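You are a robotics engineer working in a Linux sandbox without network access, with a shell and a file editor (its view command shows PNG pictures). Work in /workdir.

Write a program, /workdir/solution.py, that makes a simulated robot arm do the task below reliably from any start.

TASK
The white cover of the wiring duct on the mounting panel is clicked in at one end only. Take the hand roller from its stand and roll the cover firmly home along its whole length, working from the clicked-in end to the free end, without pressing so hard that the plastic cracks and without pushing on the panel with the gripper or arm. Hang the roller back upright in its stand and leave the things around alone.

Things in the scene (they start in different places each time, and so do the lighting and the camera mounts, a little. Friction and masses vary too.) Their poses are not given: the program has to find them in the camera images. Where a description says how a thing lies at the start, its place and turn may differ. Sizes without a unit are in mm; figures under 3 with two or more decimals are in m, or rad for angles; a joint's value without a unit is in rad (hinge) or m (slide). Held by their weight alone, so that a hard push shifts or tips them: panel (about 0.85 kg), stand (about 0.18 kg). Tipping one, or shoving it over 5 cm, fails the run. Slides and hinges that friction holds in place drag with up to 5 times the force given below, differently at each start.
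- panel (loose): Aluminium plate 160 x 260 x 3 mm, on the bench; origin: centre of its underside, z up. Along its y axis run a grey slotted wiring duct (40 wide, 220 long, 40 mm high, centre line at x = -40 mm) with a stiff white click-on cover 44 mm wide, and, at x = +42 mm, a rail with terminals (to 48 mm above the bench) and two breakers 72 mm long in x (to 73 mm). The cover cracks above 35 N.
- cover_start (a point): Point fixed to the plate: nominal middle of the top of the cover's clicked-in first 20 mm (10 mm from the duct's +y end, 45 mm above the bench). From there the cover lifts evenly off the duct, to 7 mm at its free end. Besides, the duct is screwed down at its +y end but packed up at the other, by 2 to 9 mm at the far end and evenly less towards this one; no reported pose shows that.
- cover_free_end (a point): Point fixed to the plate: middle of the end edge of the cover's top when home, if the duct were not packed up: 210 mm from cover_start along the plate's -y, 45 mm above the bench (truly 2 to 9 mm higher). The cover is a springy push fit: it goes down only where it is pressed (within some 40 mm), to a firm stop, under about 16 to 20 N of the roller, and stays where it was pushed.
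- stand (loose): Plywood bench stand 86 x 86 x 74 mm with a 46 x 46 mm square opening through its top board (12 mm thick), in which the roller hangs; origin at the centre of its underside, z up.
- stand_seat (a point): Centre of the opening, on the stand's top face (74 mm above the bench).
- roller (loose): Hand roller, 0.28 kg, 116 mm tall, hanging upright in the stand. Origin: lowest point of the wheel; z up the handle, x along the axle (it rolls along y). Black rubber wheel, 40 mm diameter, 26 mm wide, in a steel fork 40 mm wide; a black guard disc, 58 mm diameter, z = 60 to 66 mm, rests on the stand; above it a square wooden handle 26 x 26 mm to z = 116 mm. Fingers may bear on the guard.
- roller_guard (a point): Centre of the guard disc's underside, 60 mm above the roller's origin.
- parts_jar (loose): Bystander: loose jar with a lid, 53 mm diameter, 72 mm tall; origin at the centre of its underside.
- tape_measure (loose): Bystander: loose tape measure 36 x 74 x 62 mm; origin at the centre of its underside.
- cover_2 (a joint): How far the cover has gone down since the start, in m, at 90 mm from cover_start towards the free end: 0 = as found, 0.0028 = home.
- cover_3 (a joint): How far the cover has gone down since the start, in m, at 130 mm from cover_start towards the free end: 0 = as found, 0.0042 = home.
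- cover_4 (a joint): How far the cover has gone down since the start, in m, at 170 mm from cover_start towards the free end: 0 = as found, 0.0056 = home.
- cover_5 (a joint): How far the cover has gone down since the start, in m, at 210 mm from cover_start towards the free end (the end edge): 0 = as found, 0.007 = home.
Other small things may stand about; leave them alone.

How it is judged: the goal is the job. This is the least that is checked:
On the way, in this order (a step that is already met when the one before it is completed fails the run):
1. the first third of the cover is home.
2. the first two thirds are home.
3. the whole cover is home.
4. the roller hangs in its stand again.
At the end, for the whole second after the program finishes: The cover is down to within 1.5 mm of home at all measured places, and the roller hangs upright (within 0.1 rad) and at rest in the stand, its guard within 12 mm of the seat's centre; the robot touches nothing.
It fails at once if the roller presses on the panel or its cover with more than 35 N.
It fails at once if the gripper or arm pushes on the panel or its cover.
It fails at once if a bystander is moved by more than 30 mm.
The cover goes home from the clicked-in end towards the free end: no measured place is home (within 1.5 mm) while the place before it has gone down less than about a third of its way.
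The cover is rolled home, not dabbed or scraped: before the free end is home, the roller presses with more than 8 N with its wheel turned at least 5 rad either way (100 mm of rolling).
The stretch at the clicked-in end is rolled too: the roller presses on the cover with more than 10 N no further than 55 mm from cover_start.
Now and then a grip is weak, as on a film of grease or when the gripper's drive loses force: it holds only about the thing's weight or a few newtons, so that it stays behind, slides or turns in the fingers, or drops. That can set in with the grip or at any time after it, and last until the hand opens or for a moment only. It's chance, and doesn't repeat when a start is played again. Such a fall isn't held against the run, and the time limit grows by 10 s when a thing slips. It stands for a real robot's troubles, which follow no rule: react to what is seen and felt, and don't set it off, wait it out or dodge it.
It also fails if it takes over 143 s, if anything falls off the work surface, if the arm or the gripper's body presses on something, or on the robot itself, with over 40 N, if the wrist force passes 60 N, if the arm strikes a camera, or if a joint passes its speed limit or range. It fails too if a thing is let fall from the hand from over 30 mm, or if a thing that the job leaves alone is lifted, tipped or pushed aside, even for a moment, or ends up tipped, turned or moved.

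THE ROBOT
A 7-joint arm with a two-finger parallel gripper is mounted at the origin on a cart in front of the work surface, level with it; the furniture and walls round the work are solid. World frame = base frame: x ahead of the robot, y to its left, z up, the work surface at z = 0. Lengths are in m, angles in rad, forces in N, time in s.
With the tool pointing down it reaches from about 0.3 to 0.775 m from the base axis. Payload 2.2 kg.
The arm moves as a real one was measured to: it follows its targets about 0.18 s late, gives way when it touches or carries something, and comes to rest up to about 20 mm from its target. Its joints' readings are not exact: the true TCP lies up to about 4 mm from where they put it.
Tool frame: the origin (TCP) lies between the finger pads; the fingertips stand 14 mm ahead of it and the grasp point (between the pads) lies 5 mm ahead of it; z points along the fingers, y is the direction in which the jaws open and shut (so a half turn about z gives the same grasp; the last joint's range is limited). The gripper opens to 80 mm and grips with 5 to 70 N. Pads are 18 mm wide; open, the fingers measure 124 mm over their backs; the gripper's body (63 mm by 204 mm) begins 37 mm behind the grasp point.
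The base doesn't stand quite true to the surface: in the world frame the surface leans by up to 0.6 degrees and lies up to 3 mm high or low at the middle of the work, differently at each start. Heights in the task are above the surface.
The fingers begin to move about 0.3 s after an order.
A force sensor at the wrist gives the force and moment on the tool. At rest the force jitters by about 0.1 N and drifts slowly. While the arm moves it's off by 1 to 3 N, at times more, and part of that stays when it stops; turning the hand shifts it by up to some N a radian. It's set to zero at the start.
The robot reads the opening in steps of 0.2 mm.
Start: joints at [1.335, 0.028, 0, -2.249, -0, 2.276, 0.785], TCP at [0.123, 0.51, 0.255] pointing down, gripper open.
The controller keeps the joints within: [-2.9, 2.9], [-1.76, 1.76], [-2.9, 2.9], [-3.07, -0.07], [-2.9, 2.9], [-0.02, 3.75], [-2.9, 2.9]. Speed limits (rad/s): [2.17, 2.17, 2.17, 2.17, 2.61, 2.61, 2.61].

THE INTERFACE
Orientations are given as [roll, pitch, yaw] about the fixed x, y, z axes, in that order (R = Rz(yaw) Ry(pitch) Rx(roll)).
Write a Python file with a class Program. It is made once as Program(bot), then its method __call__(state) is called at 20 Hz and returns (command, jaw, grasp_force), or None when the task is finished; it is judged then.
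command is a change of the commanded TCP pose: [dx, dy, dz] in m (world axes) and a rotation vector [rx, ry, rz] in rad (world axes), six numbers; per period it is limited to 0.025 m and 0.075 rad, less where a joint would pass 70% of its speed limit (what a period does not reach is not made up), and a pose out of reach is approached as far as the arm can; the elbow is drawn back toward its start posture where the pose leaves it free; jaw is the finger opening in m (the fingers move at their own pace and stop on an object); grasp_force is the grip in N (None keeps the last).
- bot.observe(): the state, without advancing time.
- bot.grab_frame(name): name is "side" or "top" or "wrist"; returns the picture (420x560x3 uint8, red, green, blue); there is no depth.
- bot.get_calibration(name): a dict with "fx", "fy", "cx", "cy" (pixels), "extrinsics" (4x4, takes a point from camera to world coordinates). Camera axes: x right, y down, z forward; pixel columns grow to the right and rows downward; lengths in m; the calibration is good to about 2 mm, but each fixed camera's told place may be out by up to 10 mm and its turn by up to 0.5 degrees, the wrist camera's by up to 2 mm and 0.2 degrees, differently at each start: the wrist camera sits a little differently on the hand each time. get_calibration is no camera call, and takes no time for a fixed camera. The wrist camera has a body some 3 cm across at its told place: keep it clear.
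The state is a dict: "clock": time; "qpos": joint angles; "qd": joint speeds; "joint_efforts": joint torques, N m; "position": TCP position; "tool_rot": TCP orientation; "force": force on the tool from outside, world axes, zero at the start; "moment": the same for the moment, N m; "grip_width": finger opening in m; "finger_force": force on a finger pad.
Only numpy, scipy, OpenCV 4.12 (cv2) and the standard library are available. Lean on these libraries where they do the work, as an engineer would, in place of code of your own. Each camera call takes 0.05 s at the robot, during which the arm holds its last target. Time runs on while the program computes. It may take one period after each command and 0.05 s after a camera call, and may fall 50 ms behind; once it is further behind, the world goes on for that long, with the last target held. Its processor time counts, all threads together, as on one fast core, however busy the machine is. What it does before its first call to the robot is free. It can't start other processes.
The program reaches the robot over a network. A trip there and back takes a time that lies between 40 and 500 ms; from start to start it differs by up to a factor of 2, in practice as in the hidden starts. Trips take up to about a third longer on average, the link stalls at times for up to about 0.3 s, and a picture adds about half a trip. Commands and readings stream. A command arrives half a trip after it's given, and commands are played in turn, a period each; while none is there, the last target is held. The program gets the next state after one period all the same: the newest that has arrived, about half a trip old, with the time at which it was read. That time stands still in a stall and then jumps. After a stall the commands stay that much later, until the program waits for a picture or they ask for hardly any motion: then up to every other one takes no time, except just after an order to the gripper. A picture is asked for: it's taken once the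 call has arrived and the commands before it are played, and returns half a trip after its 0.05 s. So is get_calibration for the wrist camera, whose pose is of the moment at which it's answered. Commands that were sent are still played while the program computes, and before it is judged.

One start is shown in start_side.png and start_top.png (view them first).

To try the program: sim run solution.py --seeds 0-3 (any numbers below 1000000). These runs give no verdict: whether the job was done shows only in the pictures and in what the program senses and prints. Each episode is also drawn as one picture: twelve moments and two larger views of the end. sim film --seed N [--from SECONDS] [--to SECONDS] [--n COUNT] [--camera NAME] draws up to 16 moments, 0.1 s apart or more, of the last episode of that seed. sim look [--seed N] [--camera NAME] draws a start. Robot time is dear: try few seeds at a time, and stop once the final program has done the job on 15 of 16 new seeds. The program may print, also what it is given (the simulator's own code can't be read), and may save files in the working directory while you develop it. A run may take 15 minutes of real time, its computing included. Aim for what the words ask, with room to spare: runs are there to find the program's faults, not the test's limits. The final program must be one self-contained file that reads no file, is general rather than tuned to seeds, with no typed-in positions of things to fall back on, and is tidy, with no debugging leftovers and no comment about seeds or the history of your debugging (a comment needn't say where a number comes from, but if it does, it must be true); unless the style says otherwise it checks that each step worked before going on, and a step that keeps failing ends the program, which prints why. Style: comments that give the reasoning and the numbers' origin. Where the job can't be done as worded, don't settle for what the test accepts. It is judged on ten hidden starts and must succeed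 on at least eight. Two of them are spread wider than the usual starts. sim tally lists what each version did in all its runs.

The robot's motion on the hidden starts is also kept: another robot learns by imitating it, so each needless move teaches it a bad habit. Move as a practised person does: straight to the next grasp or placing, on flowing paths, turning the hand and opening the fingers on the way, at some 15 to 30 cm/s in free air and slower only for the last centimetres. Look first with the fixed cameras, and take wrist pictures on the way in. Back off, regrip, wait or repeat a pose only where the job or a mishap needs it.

View /workdir/start_side.png

View /workdir/start_top.png

```bash
cd /workdir; ls -la; sim --help; sim run --help; sim look --help; sim film --help; nproc; python3 -V
```

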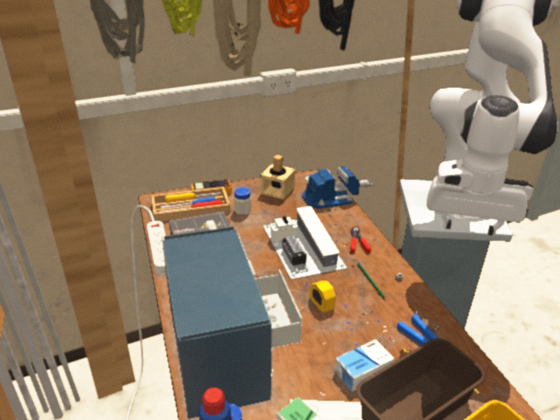

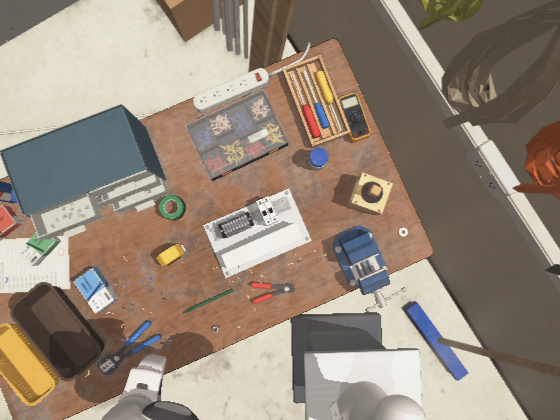

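```text
total 704
drwxr-xr-x  3 agent agent   4096 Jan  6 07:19 .
drwxr-xr-x 23 root  root    4096 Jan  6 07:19 ..
drwxr-xr-x  2 agent agent   4096 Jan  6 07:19 pics
-rw-r--r--  1 agent agent 379247 Jan  1  1970 start_side.png
-rw-r--r--  1 agent agent 326292 Jan  1  1970 start_top.png
usage: sim [-h] {run,look,film,tally} ...

positional arguments:
  {run,look,film,tally}

options:
  -h, --help            show this help message and exit
usage: sim run [-h] [--seeds SEEDS] [--film] program

positional arguments:
  program

options:
  -h, --help     show this help message and exit
  --seeds SEEDS
  --film
usage: sim look [-h] [--seed SEED] [--camera CAMERA]

options:
  -h, --help       show this help message and exit
  --seed SEED
  --camera CAMERA
usage: sim film [-h] [--seed SEED] [--from START] [--to STOP] [--n N]
                [--camera CAMERA]

options:
  -h, --help       show this help message and exit
  --seed SEED
  --from START
  --to STOP
  --n N
  --camera CAMERA
4
Python 3.13.15
```

```bash
cd /workdir; for s in 0 1 2 3; do sim look --seed $s; done; sim look --seed 0 --camera wrist; ls -la pics; sim tally
```

```text
picture: /workdir/pics/look_1.png
picture: /workdir/pics/look_2.png
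picture: /workdir/pics/look_3.png
picture: /workdir/pics/look_4.png
picture: /workdir/pics/look_5.png
total 1868
drwxr-xr-x 2 agent agent   4096 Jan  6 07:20 .
drwxr-xr-x 3 agent agent   4096 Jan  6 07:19 ..
-rw-r--r-- 1 agent agent 375634 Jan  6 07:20 look_1.png
-rw-r--r-- 1 agent agent 379884 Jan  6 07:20 look_2.png
-rw-r--r-- 1 agent agent 383336 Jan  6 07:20 look_3.png
-rw-r--r-- 1 agent agent 376068 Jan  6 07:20 look_4.png
-rw-r--r-- 1 agent agent 383450 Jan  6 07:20 look_5.png
no runs yet
```

```bash
cd /workdir; for s in 0 1 2 3 4 5; do sim look --seed $s --camera top; done; python3 -c "
import cv2,numpy as np
r=lambda i:cv2.imread(f'pics/look_{i}.png')
print(r(1).shape)
cv2.imwrite('a.png',np.vstack([np.hstack([r(1),r(2),r(3)]),np.hstack([r(4),r(5),r(5)])]))
cv2.imwrite('b.png',np.vstack([np.hstack([r(6),r(7),r(8)]),np.hstack([r(9),r(10),r(11)])]))
"
```

View /workdir/a.png

View /workdir/b.png

```text
picture: /workdir/pics/look_6.png
picture: /workdir/pics/look_7.png
picture: /workdir/pics/look_8.png
picture: /workdir/pics/look_9.png
picture: /workdir/pics/look_10.png
picture: /workdir/pics/look_11.png
(420, 560, 3)
```

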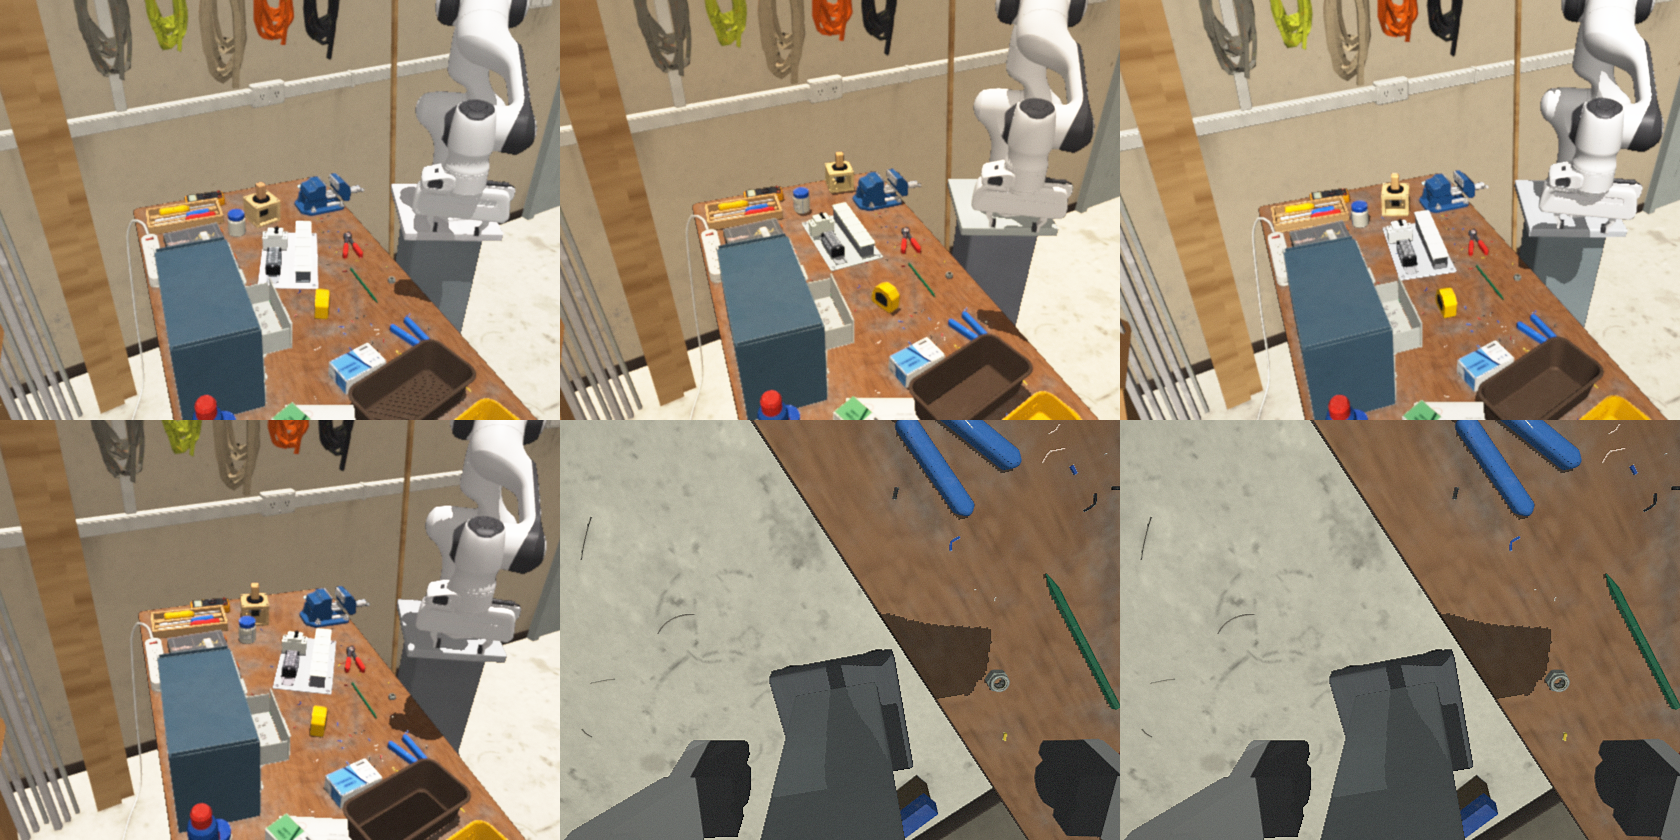

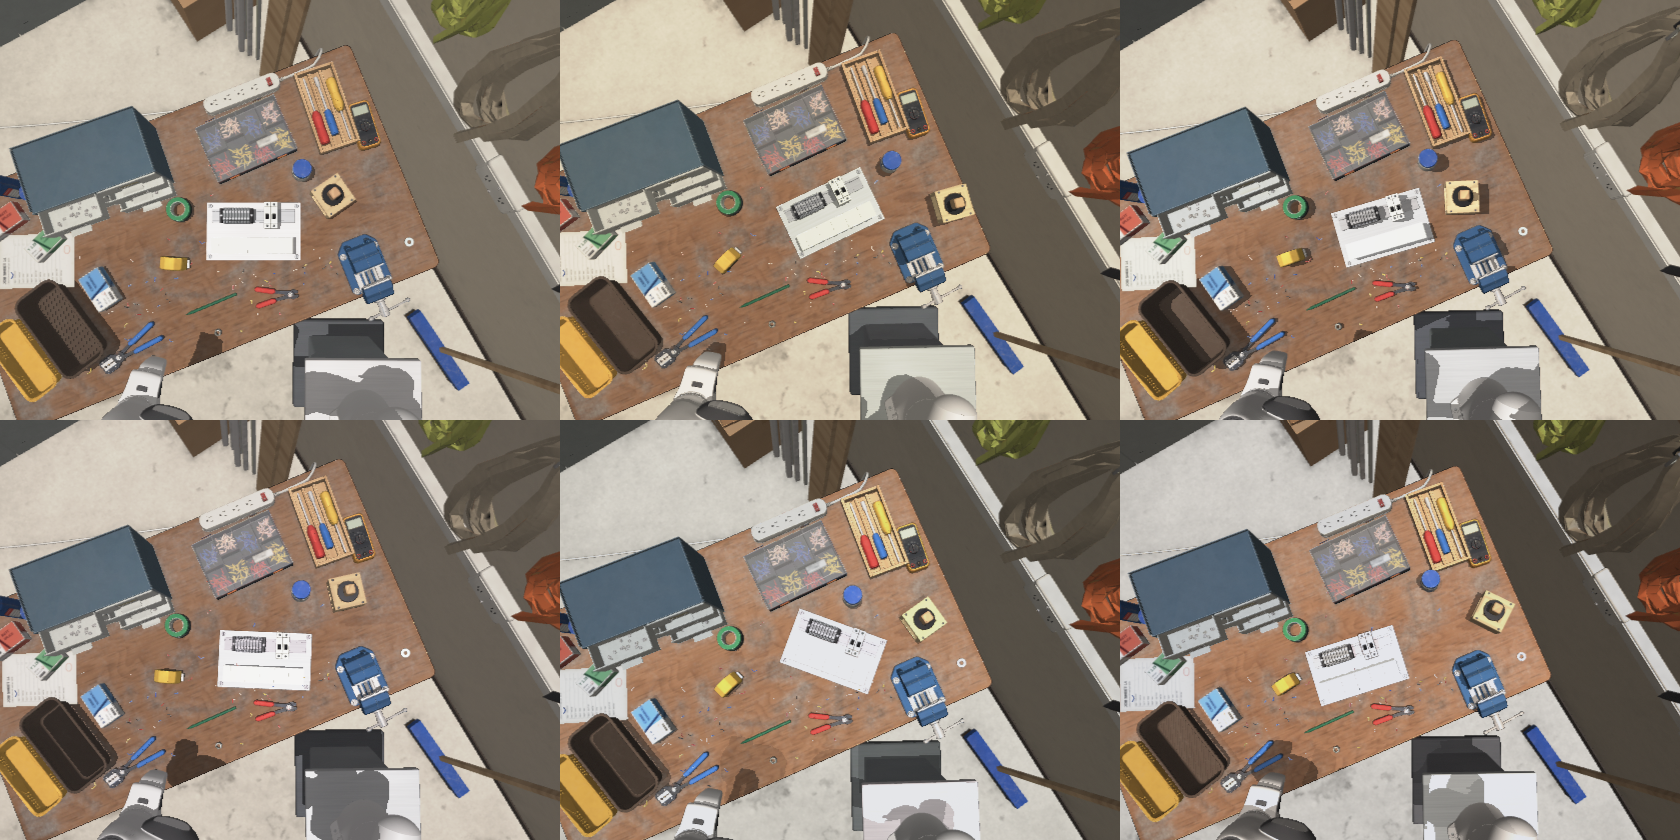

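```bash
cd /workdir; mkdir -p data; cat > probe0.py <<'E'
import numpy as np, pickle, time, os
class Program:
    def __init__(s,bot):
        s.bot=bot; d={}
        st=bot.observe(); print(st)
        for n in ['top','side','wrist']:
            d[n]=(bot.grab_frame(n),bot.get_calibration(n)); print(n,d[n][1],bot.observe()['clock'])
        d['state']=bot.observe()
        k=len([f for f in os.listdir('/workdir/data') if f.startswith('p0')])
        pickle.dump(d,open(f'/workdir/data/p0_{int(d["top"][0].astype(int).sum())}.pkl','wb'))
    def __call__(s,st):
        return None
E
sim run probe0.py --seeds 0-1; ls data pics
```

```text
seed 0: ran (4.25 s)
  peaks (forces smoothed over 0.04 s; joint_speed as a share of its limit): {'wrist_N': 0.04, 'joint_speed': 0.0}
  printed:
    {'clock': 0.0, 'qpos': array([ 1.33489816e+00,  3.24126647e-02,  1.04224723e-04, -2.24930527e+00,
           -1.78425443e-07,  2.27661153e+00,  7.85404109e-01]), 'qd': array([-0.00243314, -0.00184396, -0.00214566, -0.00022095,  0.0008239 ,
            0.00460409,  0.00043902]), 'joint_efforts': array([-4.71131714e-02, -3.01030957e+01, -1.31058215e-02,  2.14102099e+01,
            4.73689737e-01,  2.43746669e+00,  2.90821144e-02]), 'position': array([0.1225216 , 0.50994813, 0.25205659]), 'tool_rot': array([-3.14158945,  0.00510641,  1.33499536]), 'force': array([0., 0., 0.]), 'moment': array([-0.00243106, -0.0015725 , -0.00365671]), 'finger_force': 0.0, 'grip_width': 0.08058499999999999}
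    top {'fx': 496.69102705713556, 'fy': 496.69102705713556, 'cx': 282.76316200910514, 'cy': 215.58669835576677, 'extrinsics': array([[-1.56263031e-04, -9.98370587e-01,  5.70626632e-02,
             4.71264345e-01],
           [-9.99990439e-01,  4.05375724e-04,  4.35404955e-03,
             2.17895129e-01],
           [-4.37008682e-03, -5.70614372e-02, -9.98361104e-01,
             1.39043336e+00],
           [ 0.00000000e+00,  0.00000000e+00,  0.00000000e+00,
             1.00000000e+00]])} 0.5333
    side {'fx': 509.8558523084924, 'fy': 509.8558523084924, 'cx': 281.7134084621943, 'cy': 213.75276125489702, 'extrinsics': array([[-0.99877334, -0.01881032,  0.04580377,  0.45490063],
           [-0.04877331,  0.53332131, -0.8445055 ,  1.47943211],
           [-0.00854271, -0.84570359, -0.53358455,  0.88241754],
           [ 0.        ,  0.        ,  0.        ,  1.        ]])} 1.3083
    wrist {'fx': 388.5767733107309, 'fy': 388.5767733107309, 'cx': 277.7204189764037, 'cy': 210.65051792050684, 'extrinsics': array([[ 0.97200113, -0.22304019, -0.07393838,  0.12488532],
           [-0.23497304, -0.92098591, -0.31076137,  0.5794395 ],
           [ 0.00121606,  0.31943392, -0.94760777,  0.3303332 ],
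           [ 0.        ,  0.        ,  0.        ,  1.        ]])} 2.6583
seed 1: ran (3.89 s)
  peaks (forces smoothed over 0.04 s; joint_speed as a share of its limit): {'wrist_N': 0.04, 'joint_speed': 0.0}
  printed:
    {'clock': 0.0, 'qpos': array([ 1.33490041e+00,  3.24149085e-02,  1.00490356e-04, -2.24930595e+00,
            7.08986020e-07,  2.27661725e+00,  7.85398944e-01]), 'qd': array([-0.00207678, -0.00124516,  0.00234942,  0.00131977,  0.0013623 ,
            0.00177709,  0.00098361]), 'joint_efforts': array([-2.44364115e-01, -2.99240516e+01, -2.02473668e-01,  2.14960945e+01,
            4.82594333e-01,  2.45322117e+00,  2.88575075e-02]), 'position': array([0.12252245, 0.50994868, 0.25205562]), 'tool_rot': array([-3.14158887,  0.00510361,  1.33499846]), 'force': array([0., 0., 0.]), 'moment': array([ 0.00360847, -0.00825602,  0.00244263]), 'finger_force': 0.0, 'grip_width': 0.08058499999999999}
    top {'fx': 496.69102705713556, 'fy': 496.69102705713556, 'cx': 282.76316200910514, 'cy': 215.58669835576677, 'extrinsics': array([[-0.01913412, -0.99951068,  0.02474435,  0.47728025],
           [-0.99980894,  0.01902922, -0.0044682 ,  0.21720916],
           [ 0.00399515, -0.02482512, -0.99968383,  1.38039445],
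           [ 0.        ,  0.        ,  0.        ,  1.        ]])} 0.475
    side {'fx': 509.8558523084924, 'fy': 509.8558523084924, 'cx': 281.7134084621943, 'cy': 213.75276125489702, 'extrinsics': array([[-0.99943548, -0.02063687,  0.0265112 ,  0.47986692],
           [-0.03345178,  0.53810563, -0.84221334,  1.48939121],
           [ 0.00311482, -0.84262474, -0.5384922 ,  0.89596476],
           [ 0.        ,  0.        ,  0.        ,  1.        ]])} 1.1583
    wrist {'fx': 388.5767733107309, 'fy': 388.5767733107309, 'cx': 277.7204189764037, 'cy': 210.65051792050684, 'extrinsics': array([[ 0.97200107, -0.22304046, -0.07393823,  0.12488555],
           [-0.23497326, -0.92098612, -0.31076057,  0.57943978],
           [ 0.00121609,  0.31943311, -0.94760805,  0.3303325 ],
           [ 0.        ,  0.        ,  0.        ,  1.        ]])} 2.3667
2 run
data:
p0_92330735.pkl
p0_93959593.pkl

pics:
look_1.png
look_10.png
look_11.png
look_2.png
look_3.png
look_4.png
look_5.png
look_6.png
look_7.png
look_8.png
look_9.png
```

```bash
cd /workdir; cat > ortho.py <<'E'
import numpy as np,cv2,pickle,glob
def ortho(img,c,z,x0,x1,y0,y1,res):
    xs=np.arange(x1,x0,-res); ys=np.arange(y1,y0,-res)
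    X,Y=np.meshgrid(xs,ys,indexing='ij')
    P=np.stack([X,Y,np.full_like(X,z)],-1); T=c['extrinsics']
    q=(P-T[:3,3])@T[:3,:3]
    return cv2.remap(img,(c['fx']*q[...,0]/q[...,2]+c['cx']).astype('f4'),(c['fy']*q[...,1]/q[...,2]+c['cy']).astype('f4'),cv2.INTER_CUBIC)
if __name__=='__main__':
    o=[]
    for f in sorted(glob.glob('data/p0*')):
        d=pickle.load(open(f,'rb'))
        a=ortho(*d['top'],0.04,0.25,0.75,-0.3,0.55,0.001)
        b=cv2.resize(d['side'][0][140:310,190:380],None,fx=500/170,fy=500/170,interpolation=cv2.INTER_CUBIC)
        o.append(np.hstack([a[:500],b]))
    cv2.imwrite('a.png',np.vstack(o)[...,::-1])
E
python3 ortho.py
```

View /workdir/a.png

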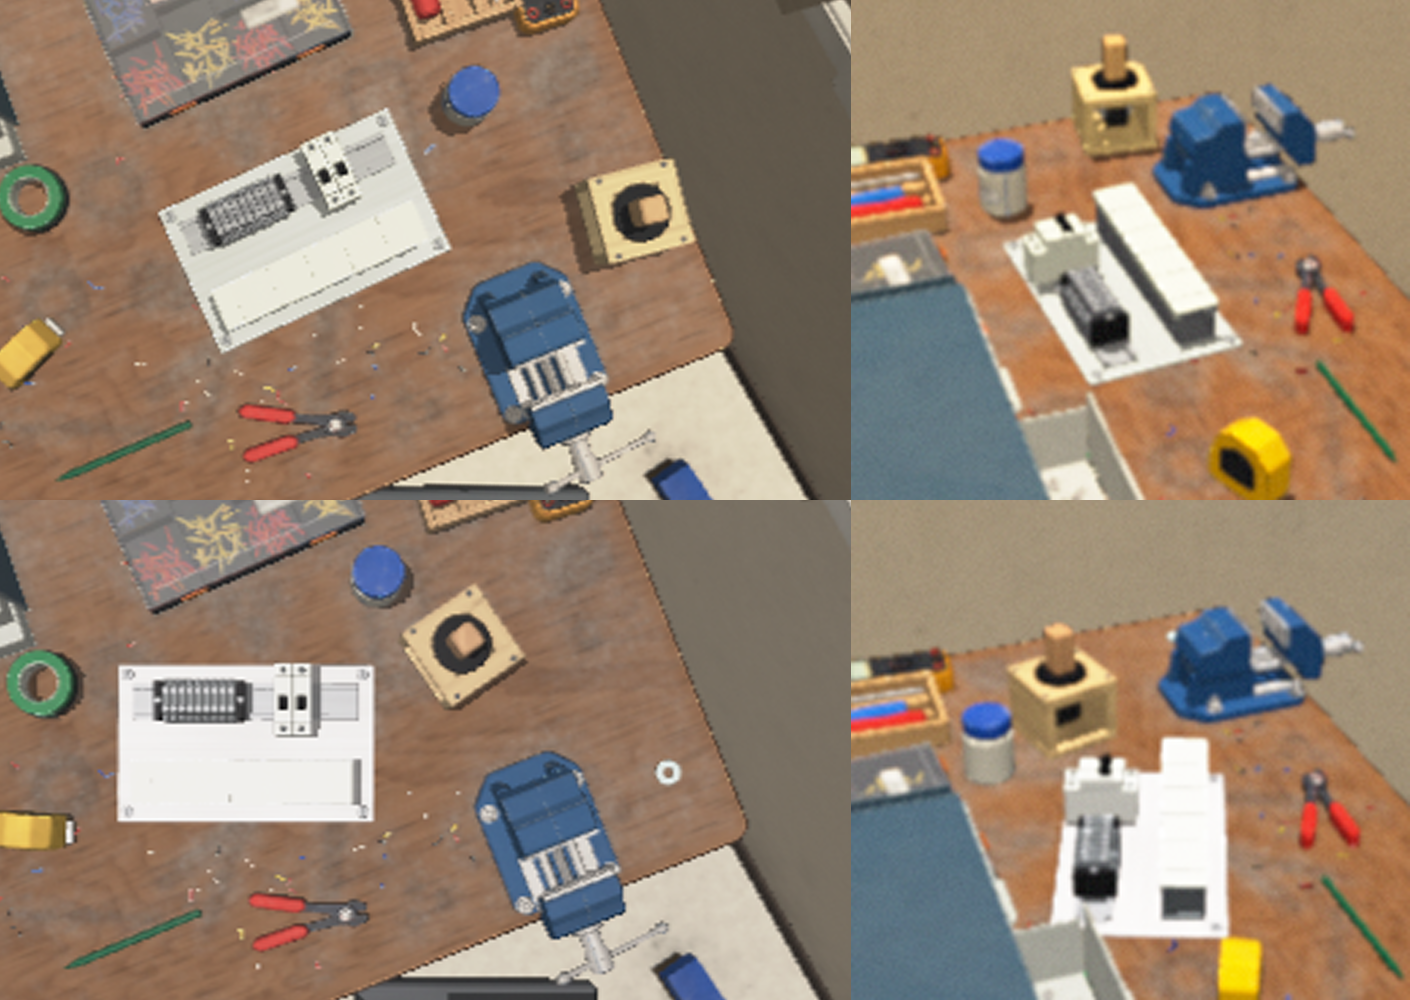

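```bash
cd /workdir; for s in $(seq 6 41); do sim look --seed $s --camera top >/dev/null; done; ls pics | wc -l
cat > coarse.py <<'E'
import numpy as np,cv2
def ortho(img,c,z,x0,y0,nx,ny,res):
    X,Y=np.meshgrid(x0+res*np.arange(nx),y0+res*np.arange(ny))
    P=np.stack([X,Y,np.full_like(X,z)],-1); T=c['extrinsics']
    q=(P-T[:3,3])@T[:3,:3]
    return cv2.remap(img,(c['fx']*q[...,0]/q[...,2]+c['cx']).astype('f4'),(c['fy']*q[...,1]/q[...,2]+c['cy']).astype('f4'),cv2.INTER_LINEAR)
RES=0.004; X0,Y0,NX,NY=0.15,-0.5,180,300
def grid(half,yaw):
    n=int(half/RES); u,v=np.meshgrid(*[np.arange(-n,n+1)*RES]*2)
    c,s=np.cos(yaw),np.sin(yaw); return c*u+s*v,-s*u+c*v
def norm(m): return m.astype('f4')/m.sum()
def best(scores):
    k=max(scores,key=lambda s:s[0].max()); j,i=np.unravel_index(k[0].argmax(),k[0].shape)
    return np.array([X0+RES*i,Y0+RES*j,k[1]]),k[0].max()
def F(a,k): return cv2.filter2D(a,-1,k,borderType=cv2.BORDER_CONSTANT)
def panel(img,c):
    o=ortho(img,c,0.01,X0,Y0,NX,NY,RES).astype('f4')
    w=np.clip((o.min(2)-130)/50,0,1); S=[]
    for yaw in np.radians(np.arange(-180,180,5)):
        x,y=grid(0.18,yaw); d=np.maximum(abs(x)-.08,abs(y)-.13)
        term=(abs(x-.042)<.02)&(abs(y-.045)<.045)
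        k=norm((d<0)&~term)-norm((d>0)&(d<.016))-0.3*norm(term)
        S.append((F(w,k),yaw))
    return best(S)
def stand(img,c):
    o=ortho(img,c,0.076,X0,Y0,NX,NY,RES).astype('f4')
    r,g,b=o.transpose(2,0,1)
    ply=np.clip((g-125)/30,0,1)*np.clip((g-b-15)/15,0,1); dark=np.clip((100-o.max(2))/30,0,1); S=[]
    for yaw in np.radians(np.arange(-45,45,5)):
        x,y=grid(0.08,yaw); d=np.maximum(abs(x),abs(y))-.043; rr=np.hypot(x,y)
        S.append((F(ply,norm((d<0)&(rr>.031))-.5*norm((d>0)&(d<.012)))+F(dark,norm((rr<.028)&(rr>.018))),yaw))
    return best(S)
if __name__=='__main__':
    import pickle,glob,time
    c=pickle.load(open(glob.glob('data/p0*')[0],'rb'))['top'][1]; tiles=[]
    for i in range(6,48):
        im=cv2.imread(f'pics/look_{i}.png')[...,::-1].copy(); t=time.time()
        p,sp=panel(im,c); s,ss=stand(im,c); print(i-6,p.round(3),round(sp,2),s.round(3),round(ss,2),round(time.time()-t,2))
        tiles.append(im[130:300,160:450])
    cv2.imwrite('a.png',np.vstack([np.hstack(tiles[i:i+6]) for i in range(0,42,6)])[...,::-1])
E
python3 coarse.py
```

View /workdir/a.png

```text
47
0 [0.47  0.292 0.   ] 0.84 [0.562 0.08  0.611] 1.75 0.31
1 [0.522 0.248 0.436] 0.83 [ 0.538 -0.084  0.262] 1.63 0.33
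2 [0.482 0.268 0.262] 0.72 [0.558 0.052 0.   ] 1.76 0.32
3 [ 0.446  0.264 -0.087] 0.78 [0.626 0.04  0.175] 1.23 0.33
4 [ 0.47   0.24  -0.349] 0.81 [ 0.55  -0.004  0.611] 1.61 0.32
5 [0.434 0.34  0.262] 0.77 [ 0.574 -0.032 -0.524] 1.34 0.32
6 [0.474 0.268 0.349] 0.8 [ 0.55  -0.06   0.349] 1.52 0.31
7 [0.462 0.368 0.436] 0.8 [0.57  0.044 0.524] 1.68 0.32
8 [ 0.49   0.236 -0.175] 0.74 [ 0.542  0.    -0.262] 1.47 0.31
9 [0.506 0.244 0.262] 0.74 [ 0.57   0.    -0.262] 1.55 0.33
10 [0.47  0.268 0.   ] 0.78 [ 0.586 -0.024  0.   ] 1.54 0.34
11 [0.418 0.28  0.   ] 0.71 [ 0.526 -0.012  0.262] 1.53 0.33
12 [0.474 0.296 0.087] 0.81 [ 0.578 -0.032  0.   ] 1.37 0.33
13 [0.494 0.256 0.349] 0.8 [ 0.634 -0.024  0.   ] 1.27 0.33
14 [0.454 0.304 0.611] 0.73 [0.562 0.004 0.436] 1.63 0.31
15 [ 0.454  0.272 -0.175] 0.71 [ 0.782 -0.396 -0.087] 1.03 0.32
16 [ 0.458  0.288 -0.262] 0.79 [ 0.586 -0.044 -0.698] 1.53 0.34
17 [0.506 0.272 0.175] 0.79 [0.55  0.076 0.436] 1.65 0.33
18 [0.494 0.24  0.   ] 0.84 [ 0.602 -0.02   0.   ] 1.57 0.32
19 [0.474 0.308 0.   ] 0.82 [0.578 0.076 0.349] 1.67 0.33
20 [0.442 0.28  0.   ] 0.64 [ 0.606 -0.012  0.087] 1.46 0.33
21 [0.426 0.344 0.349] 0.8 [0.574 0.04  0.436] 1.5 0.34
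22 [0.438 0.236 0.   ] 0.83 [ 0.586  0.008 -0.524] 1.59 0.32
23 [0.45  0.276 0.087] 0.62 [ 0.582  0.012 -0.087] 1.59 0.33
24 [0.442 0.272 0.087] 0.81 [ 0.546 -0.06  -0.262] 1.62 0.34
25 [0.474 0.304 0.087] 0.71 [ 0.562  0.04  -0.087] 1.47 0.34
26 [0.506 0.288 0.524] 0.8 [ 0.562 -0.04  -0.349] 1.44 0.32
27 [ 0.482  0.308 -0.087] 0.78 [ 0.566  0.052 -0.349] 1.74 0.31
28 [0.486 0.308 0.087] 0.78 [0.626 0.048 0.   ] 1.62 0.32
29 [0.47  0.276 0.087] 0.83 [ 0.538  0.056 -0.436] 1.77 0.31
30 [ 0.462  0.24  -0.175] 0.74 [ 0.574 -0.052 -0.262] 1.55 0.31
31 [0.506 0.308 0.175] 0.71 [ 0.434 -0.108  0.436] 1.33 0.32
32 [ 0.494  0.244 -0.087] 0.83 [ 0.566  0.028 -0.087] 1.62 0.32
33 [0.49  0.292 0.175] 0.82 [0.598 0.052 0.087] 1.68 0.32
34 [0.462 0.24  0.   ] 0.83 [ 0.646 -0.028  0.087] 1.41 0.33
35 [0.47  0.312 0.436] 0.78 [0.542 0.056 0.175] 1.58 0.33
36 [0.45  0.276 0.087] 0.83 [ 0.562 -0.032  0.087] 1.61 0.31
37 [0.478 0.28  0.436] 0.84 [ 0.526  0.064 -0.262] 1.77 0.31
38 [0.418 0.228 0.   ] 0.83 [ 0.582 -0.06  -0.262] 1.6 0.31
39 [0.462 0.324 0.349] 0.79 [0.61  0.02  0.349] 1.59 0.3
40 [ 0.434  0.288 -0.175] 0.71 [ 0.558 -0.072 -0.087] 1.54 0.32
41 [0.494 0.188 0.436] 0.79 [ 0.502 -0.068 -0.349] 1.01 0.33
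```

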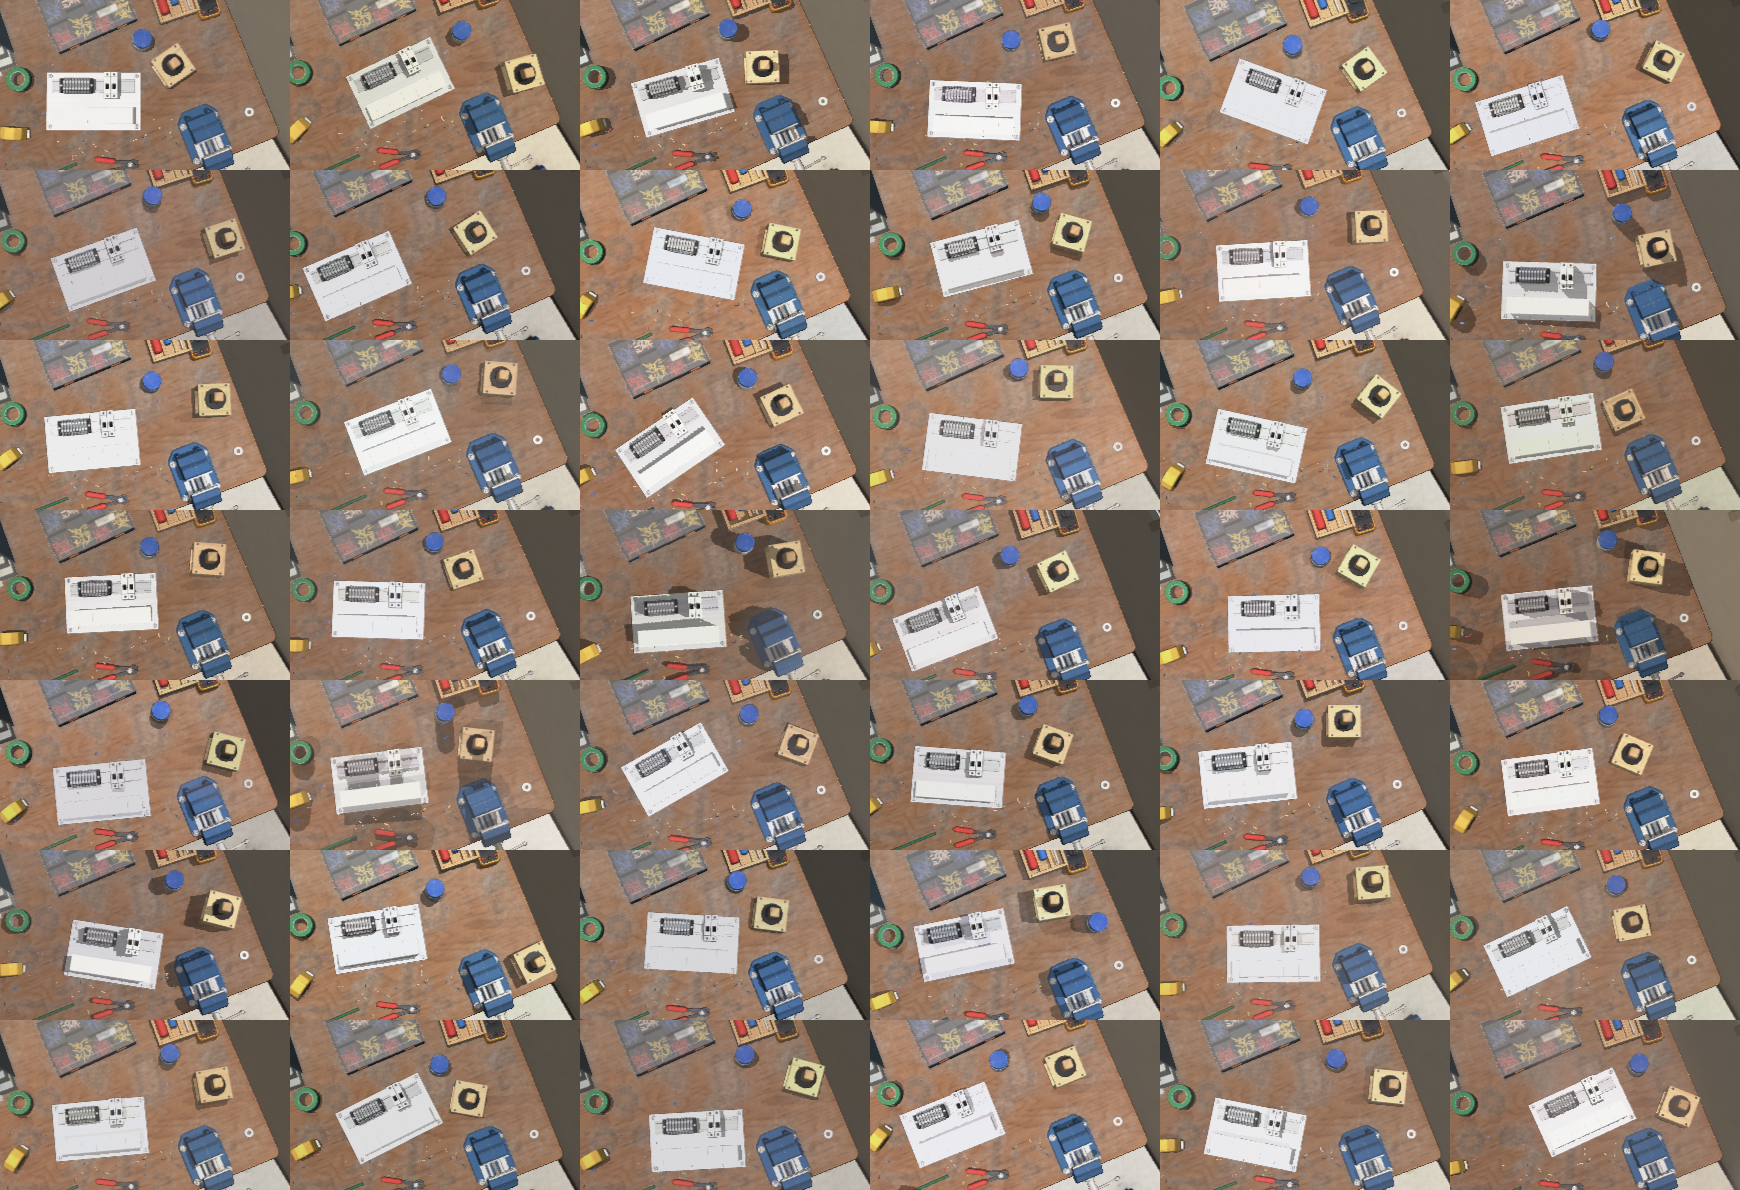

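```bash
cd /workdir; cat coarse.py | sed '/^if __name__/,$d' > probe1.py; cat >> probe1.py <<'E'
import pickle
from scipy.spatial.transform import Rotation as Rot
def down(yaw): return Rot.from_euler('xyz',[np.pi,0,yaw])
class Program:
    def __init__(s,bot):
        s.bot=bot; s.log=[]; s.pics=[]; s.g=s.run(); s.jaw=0.08; s.tag=''
    def __call__(s,st):
        s.st=st
        try: c=next(s.g)
        except StopIteration:
            pickle.dump(dict(log=s.log,pics=s.pics),open(f'/workdir/data/p1_{s.id}.pkl','wb')); return None
        s.log.append(dict(st,cmd=s.p.copy(),cr=s.R.as_matrix(),tag=s.tag))
        return c,s.jaw,60
    def pic(s,n='wrist'):
        a=s.bot.observe(); im=s.bot.grab_frame(n); b=s.bot.observe(); c=s.bot.get_calibration(n); s.pics.append((n,im,c,a,b,s.bot.observe())); return im,c
    def move(s,p,R,T,hold=0):
        p0,R0=s.p.copy(),s.R; rv=(R*R0.inv()).as_rotvec(); n=int(T/.05)
        for i in range(1,n+1):
            u=i/n; u=u**3*(10-15*u+6*u*u); q=p0+u*(np.array(p)-p0); Q=Rot.from_rotvec(u*rv)*R0
            c=np.r_[q-s.p,(Q*s.R.inv()).as_rotvec()]; s.p,s.R=q,Q; yield c
        for i in range(int(hold/.05)): yield np.zeros(6)
    def run(s):
        s.p=np.array([0.1225,0.51,0.255]); s.R=down(1.335)
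        im,c=s.pic('top'); s.pic('side'); P,_=panel(im,c); S,_=stand(im,c); s.id='%d_%d'%(P[0]*1000,P[1]*1000); print(P,S,s.id)
        s.pics.append(('est',P,S))
        yield from s.move([P[0]-.03,P[1],.30],down(0.5),2.2,1.0); s.pic()
        yield from s.move([S[0]-.03,S[1]+.03,.24],down(S[2]),1.8,1.0); s.pic()
        yield from s.move([S[0],S[1],.18],down(S[2]),1.0,1.0); s.pic();s.pic('side')
        yield from s.move([S[0]-.08,S[1],.22],down(S[2]),1.0,1.0); s.pic()
        # slow creep to show friction
        yield from s.move([S[0]-.06,S[1],.22],down(S[2]),2.0,.5)
        yield from s.move([S[0]-.06,S[1]+.02,.22],down(S[2]),2.0,.5)
        yield from s.move([S[0]-.06,S[1]+.02,.20],down(S[2]),2.0,.5)
E
sim run probe1.py --seeds 0-1; ls data
```

```text
seed 0: ran (27.29 s, 0.29 s of it while the program computed)
  peaks (forces smoothed over 0.04 s; joint_speed as a share of its limit): {'wrist_N': 1.03, 'joint_speed': 0.22}
  printed:
    [0.51  0.308 0.   ] [0.602      0.092      0.61086524] 510_308
seed 1: ran (26.41 s, 0.33 s of it while the program computed)
  peaks (forces smoothed over 0.04 s; joint_speed as a share of its limit): {'wrist_N': 0.96, 'joint_speed': 0.24}
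  printed:
    [0.522      0.248      0.43633231] [ 0.538      -0.084       0.26179939] 522_248
seed 0 drawn, picture: /workdir/pics/film_4_0.png
seed 1 drawn, picture: /workdir/pics/film_4_1.png
2 run
p0_92330735.pkl
p0_93959593.pkl
p1_510_308.pkl
p1_522_248.pkl
```

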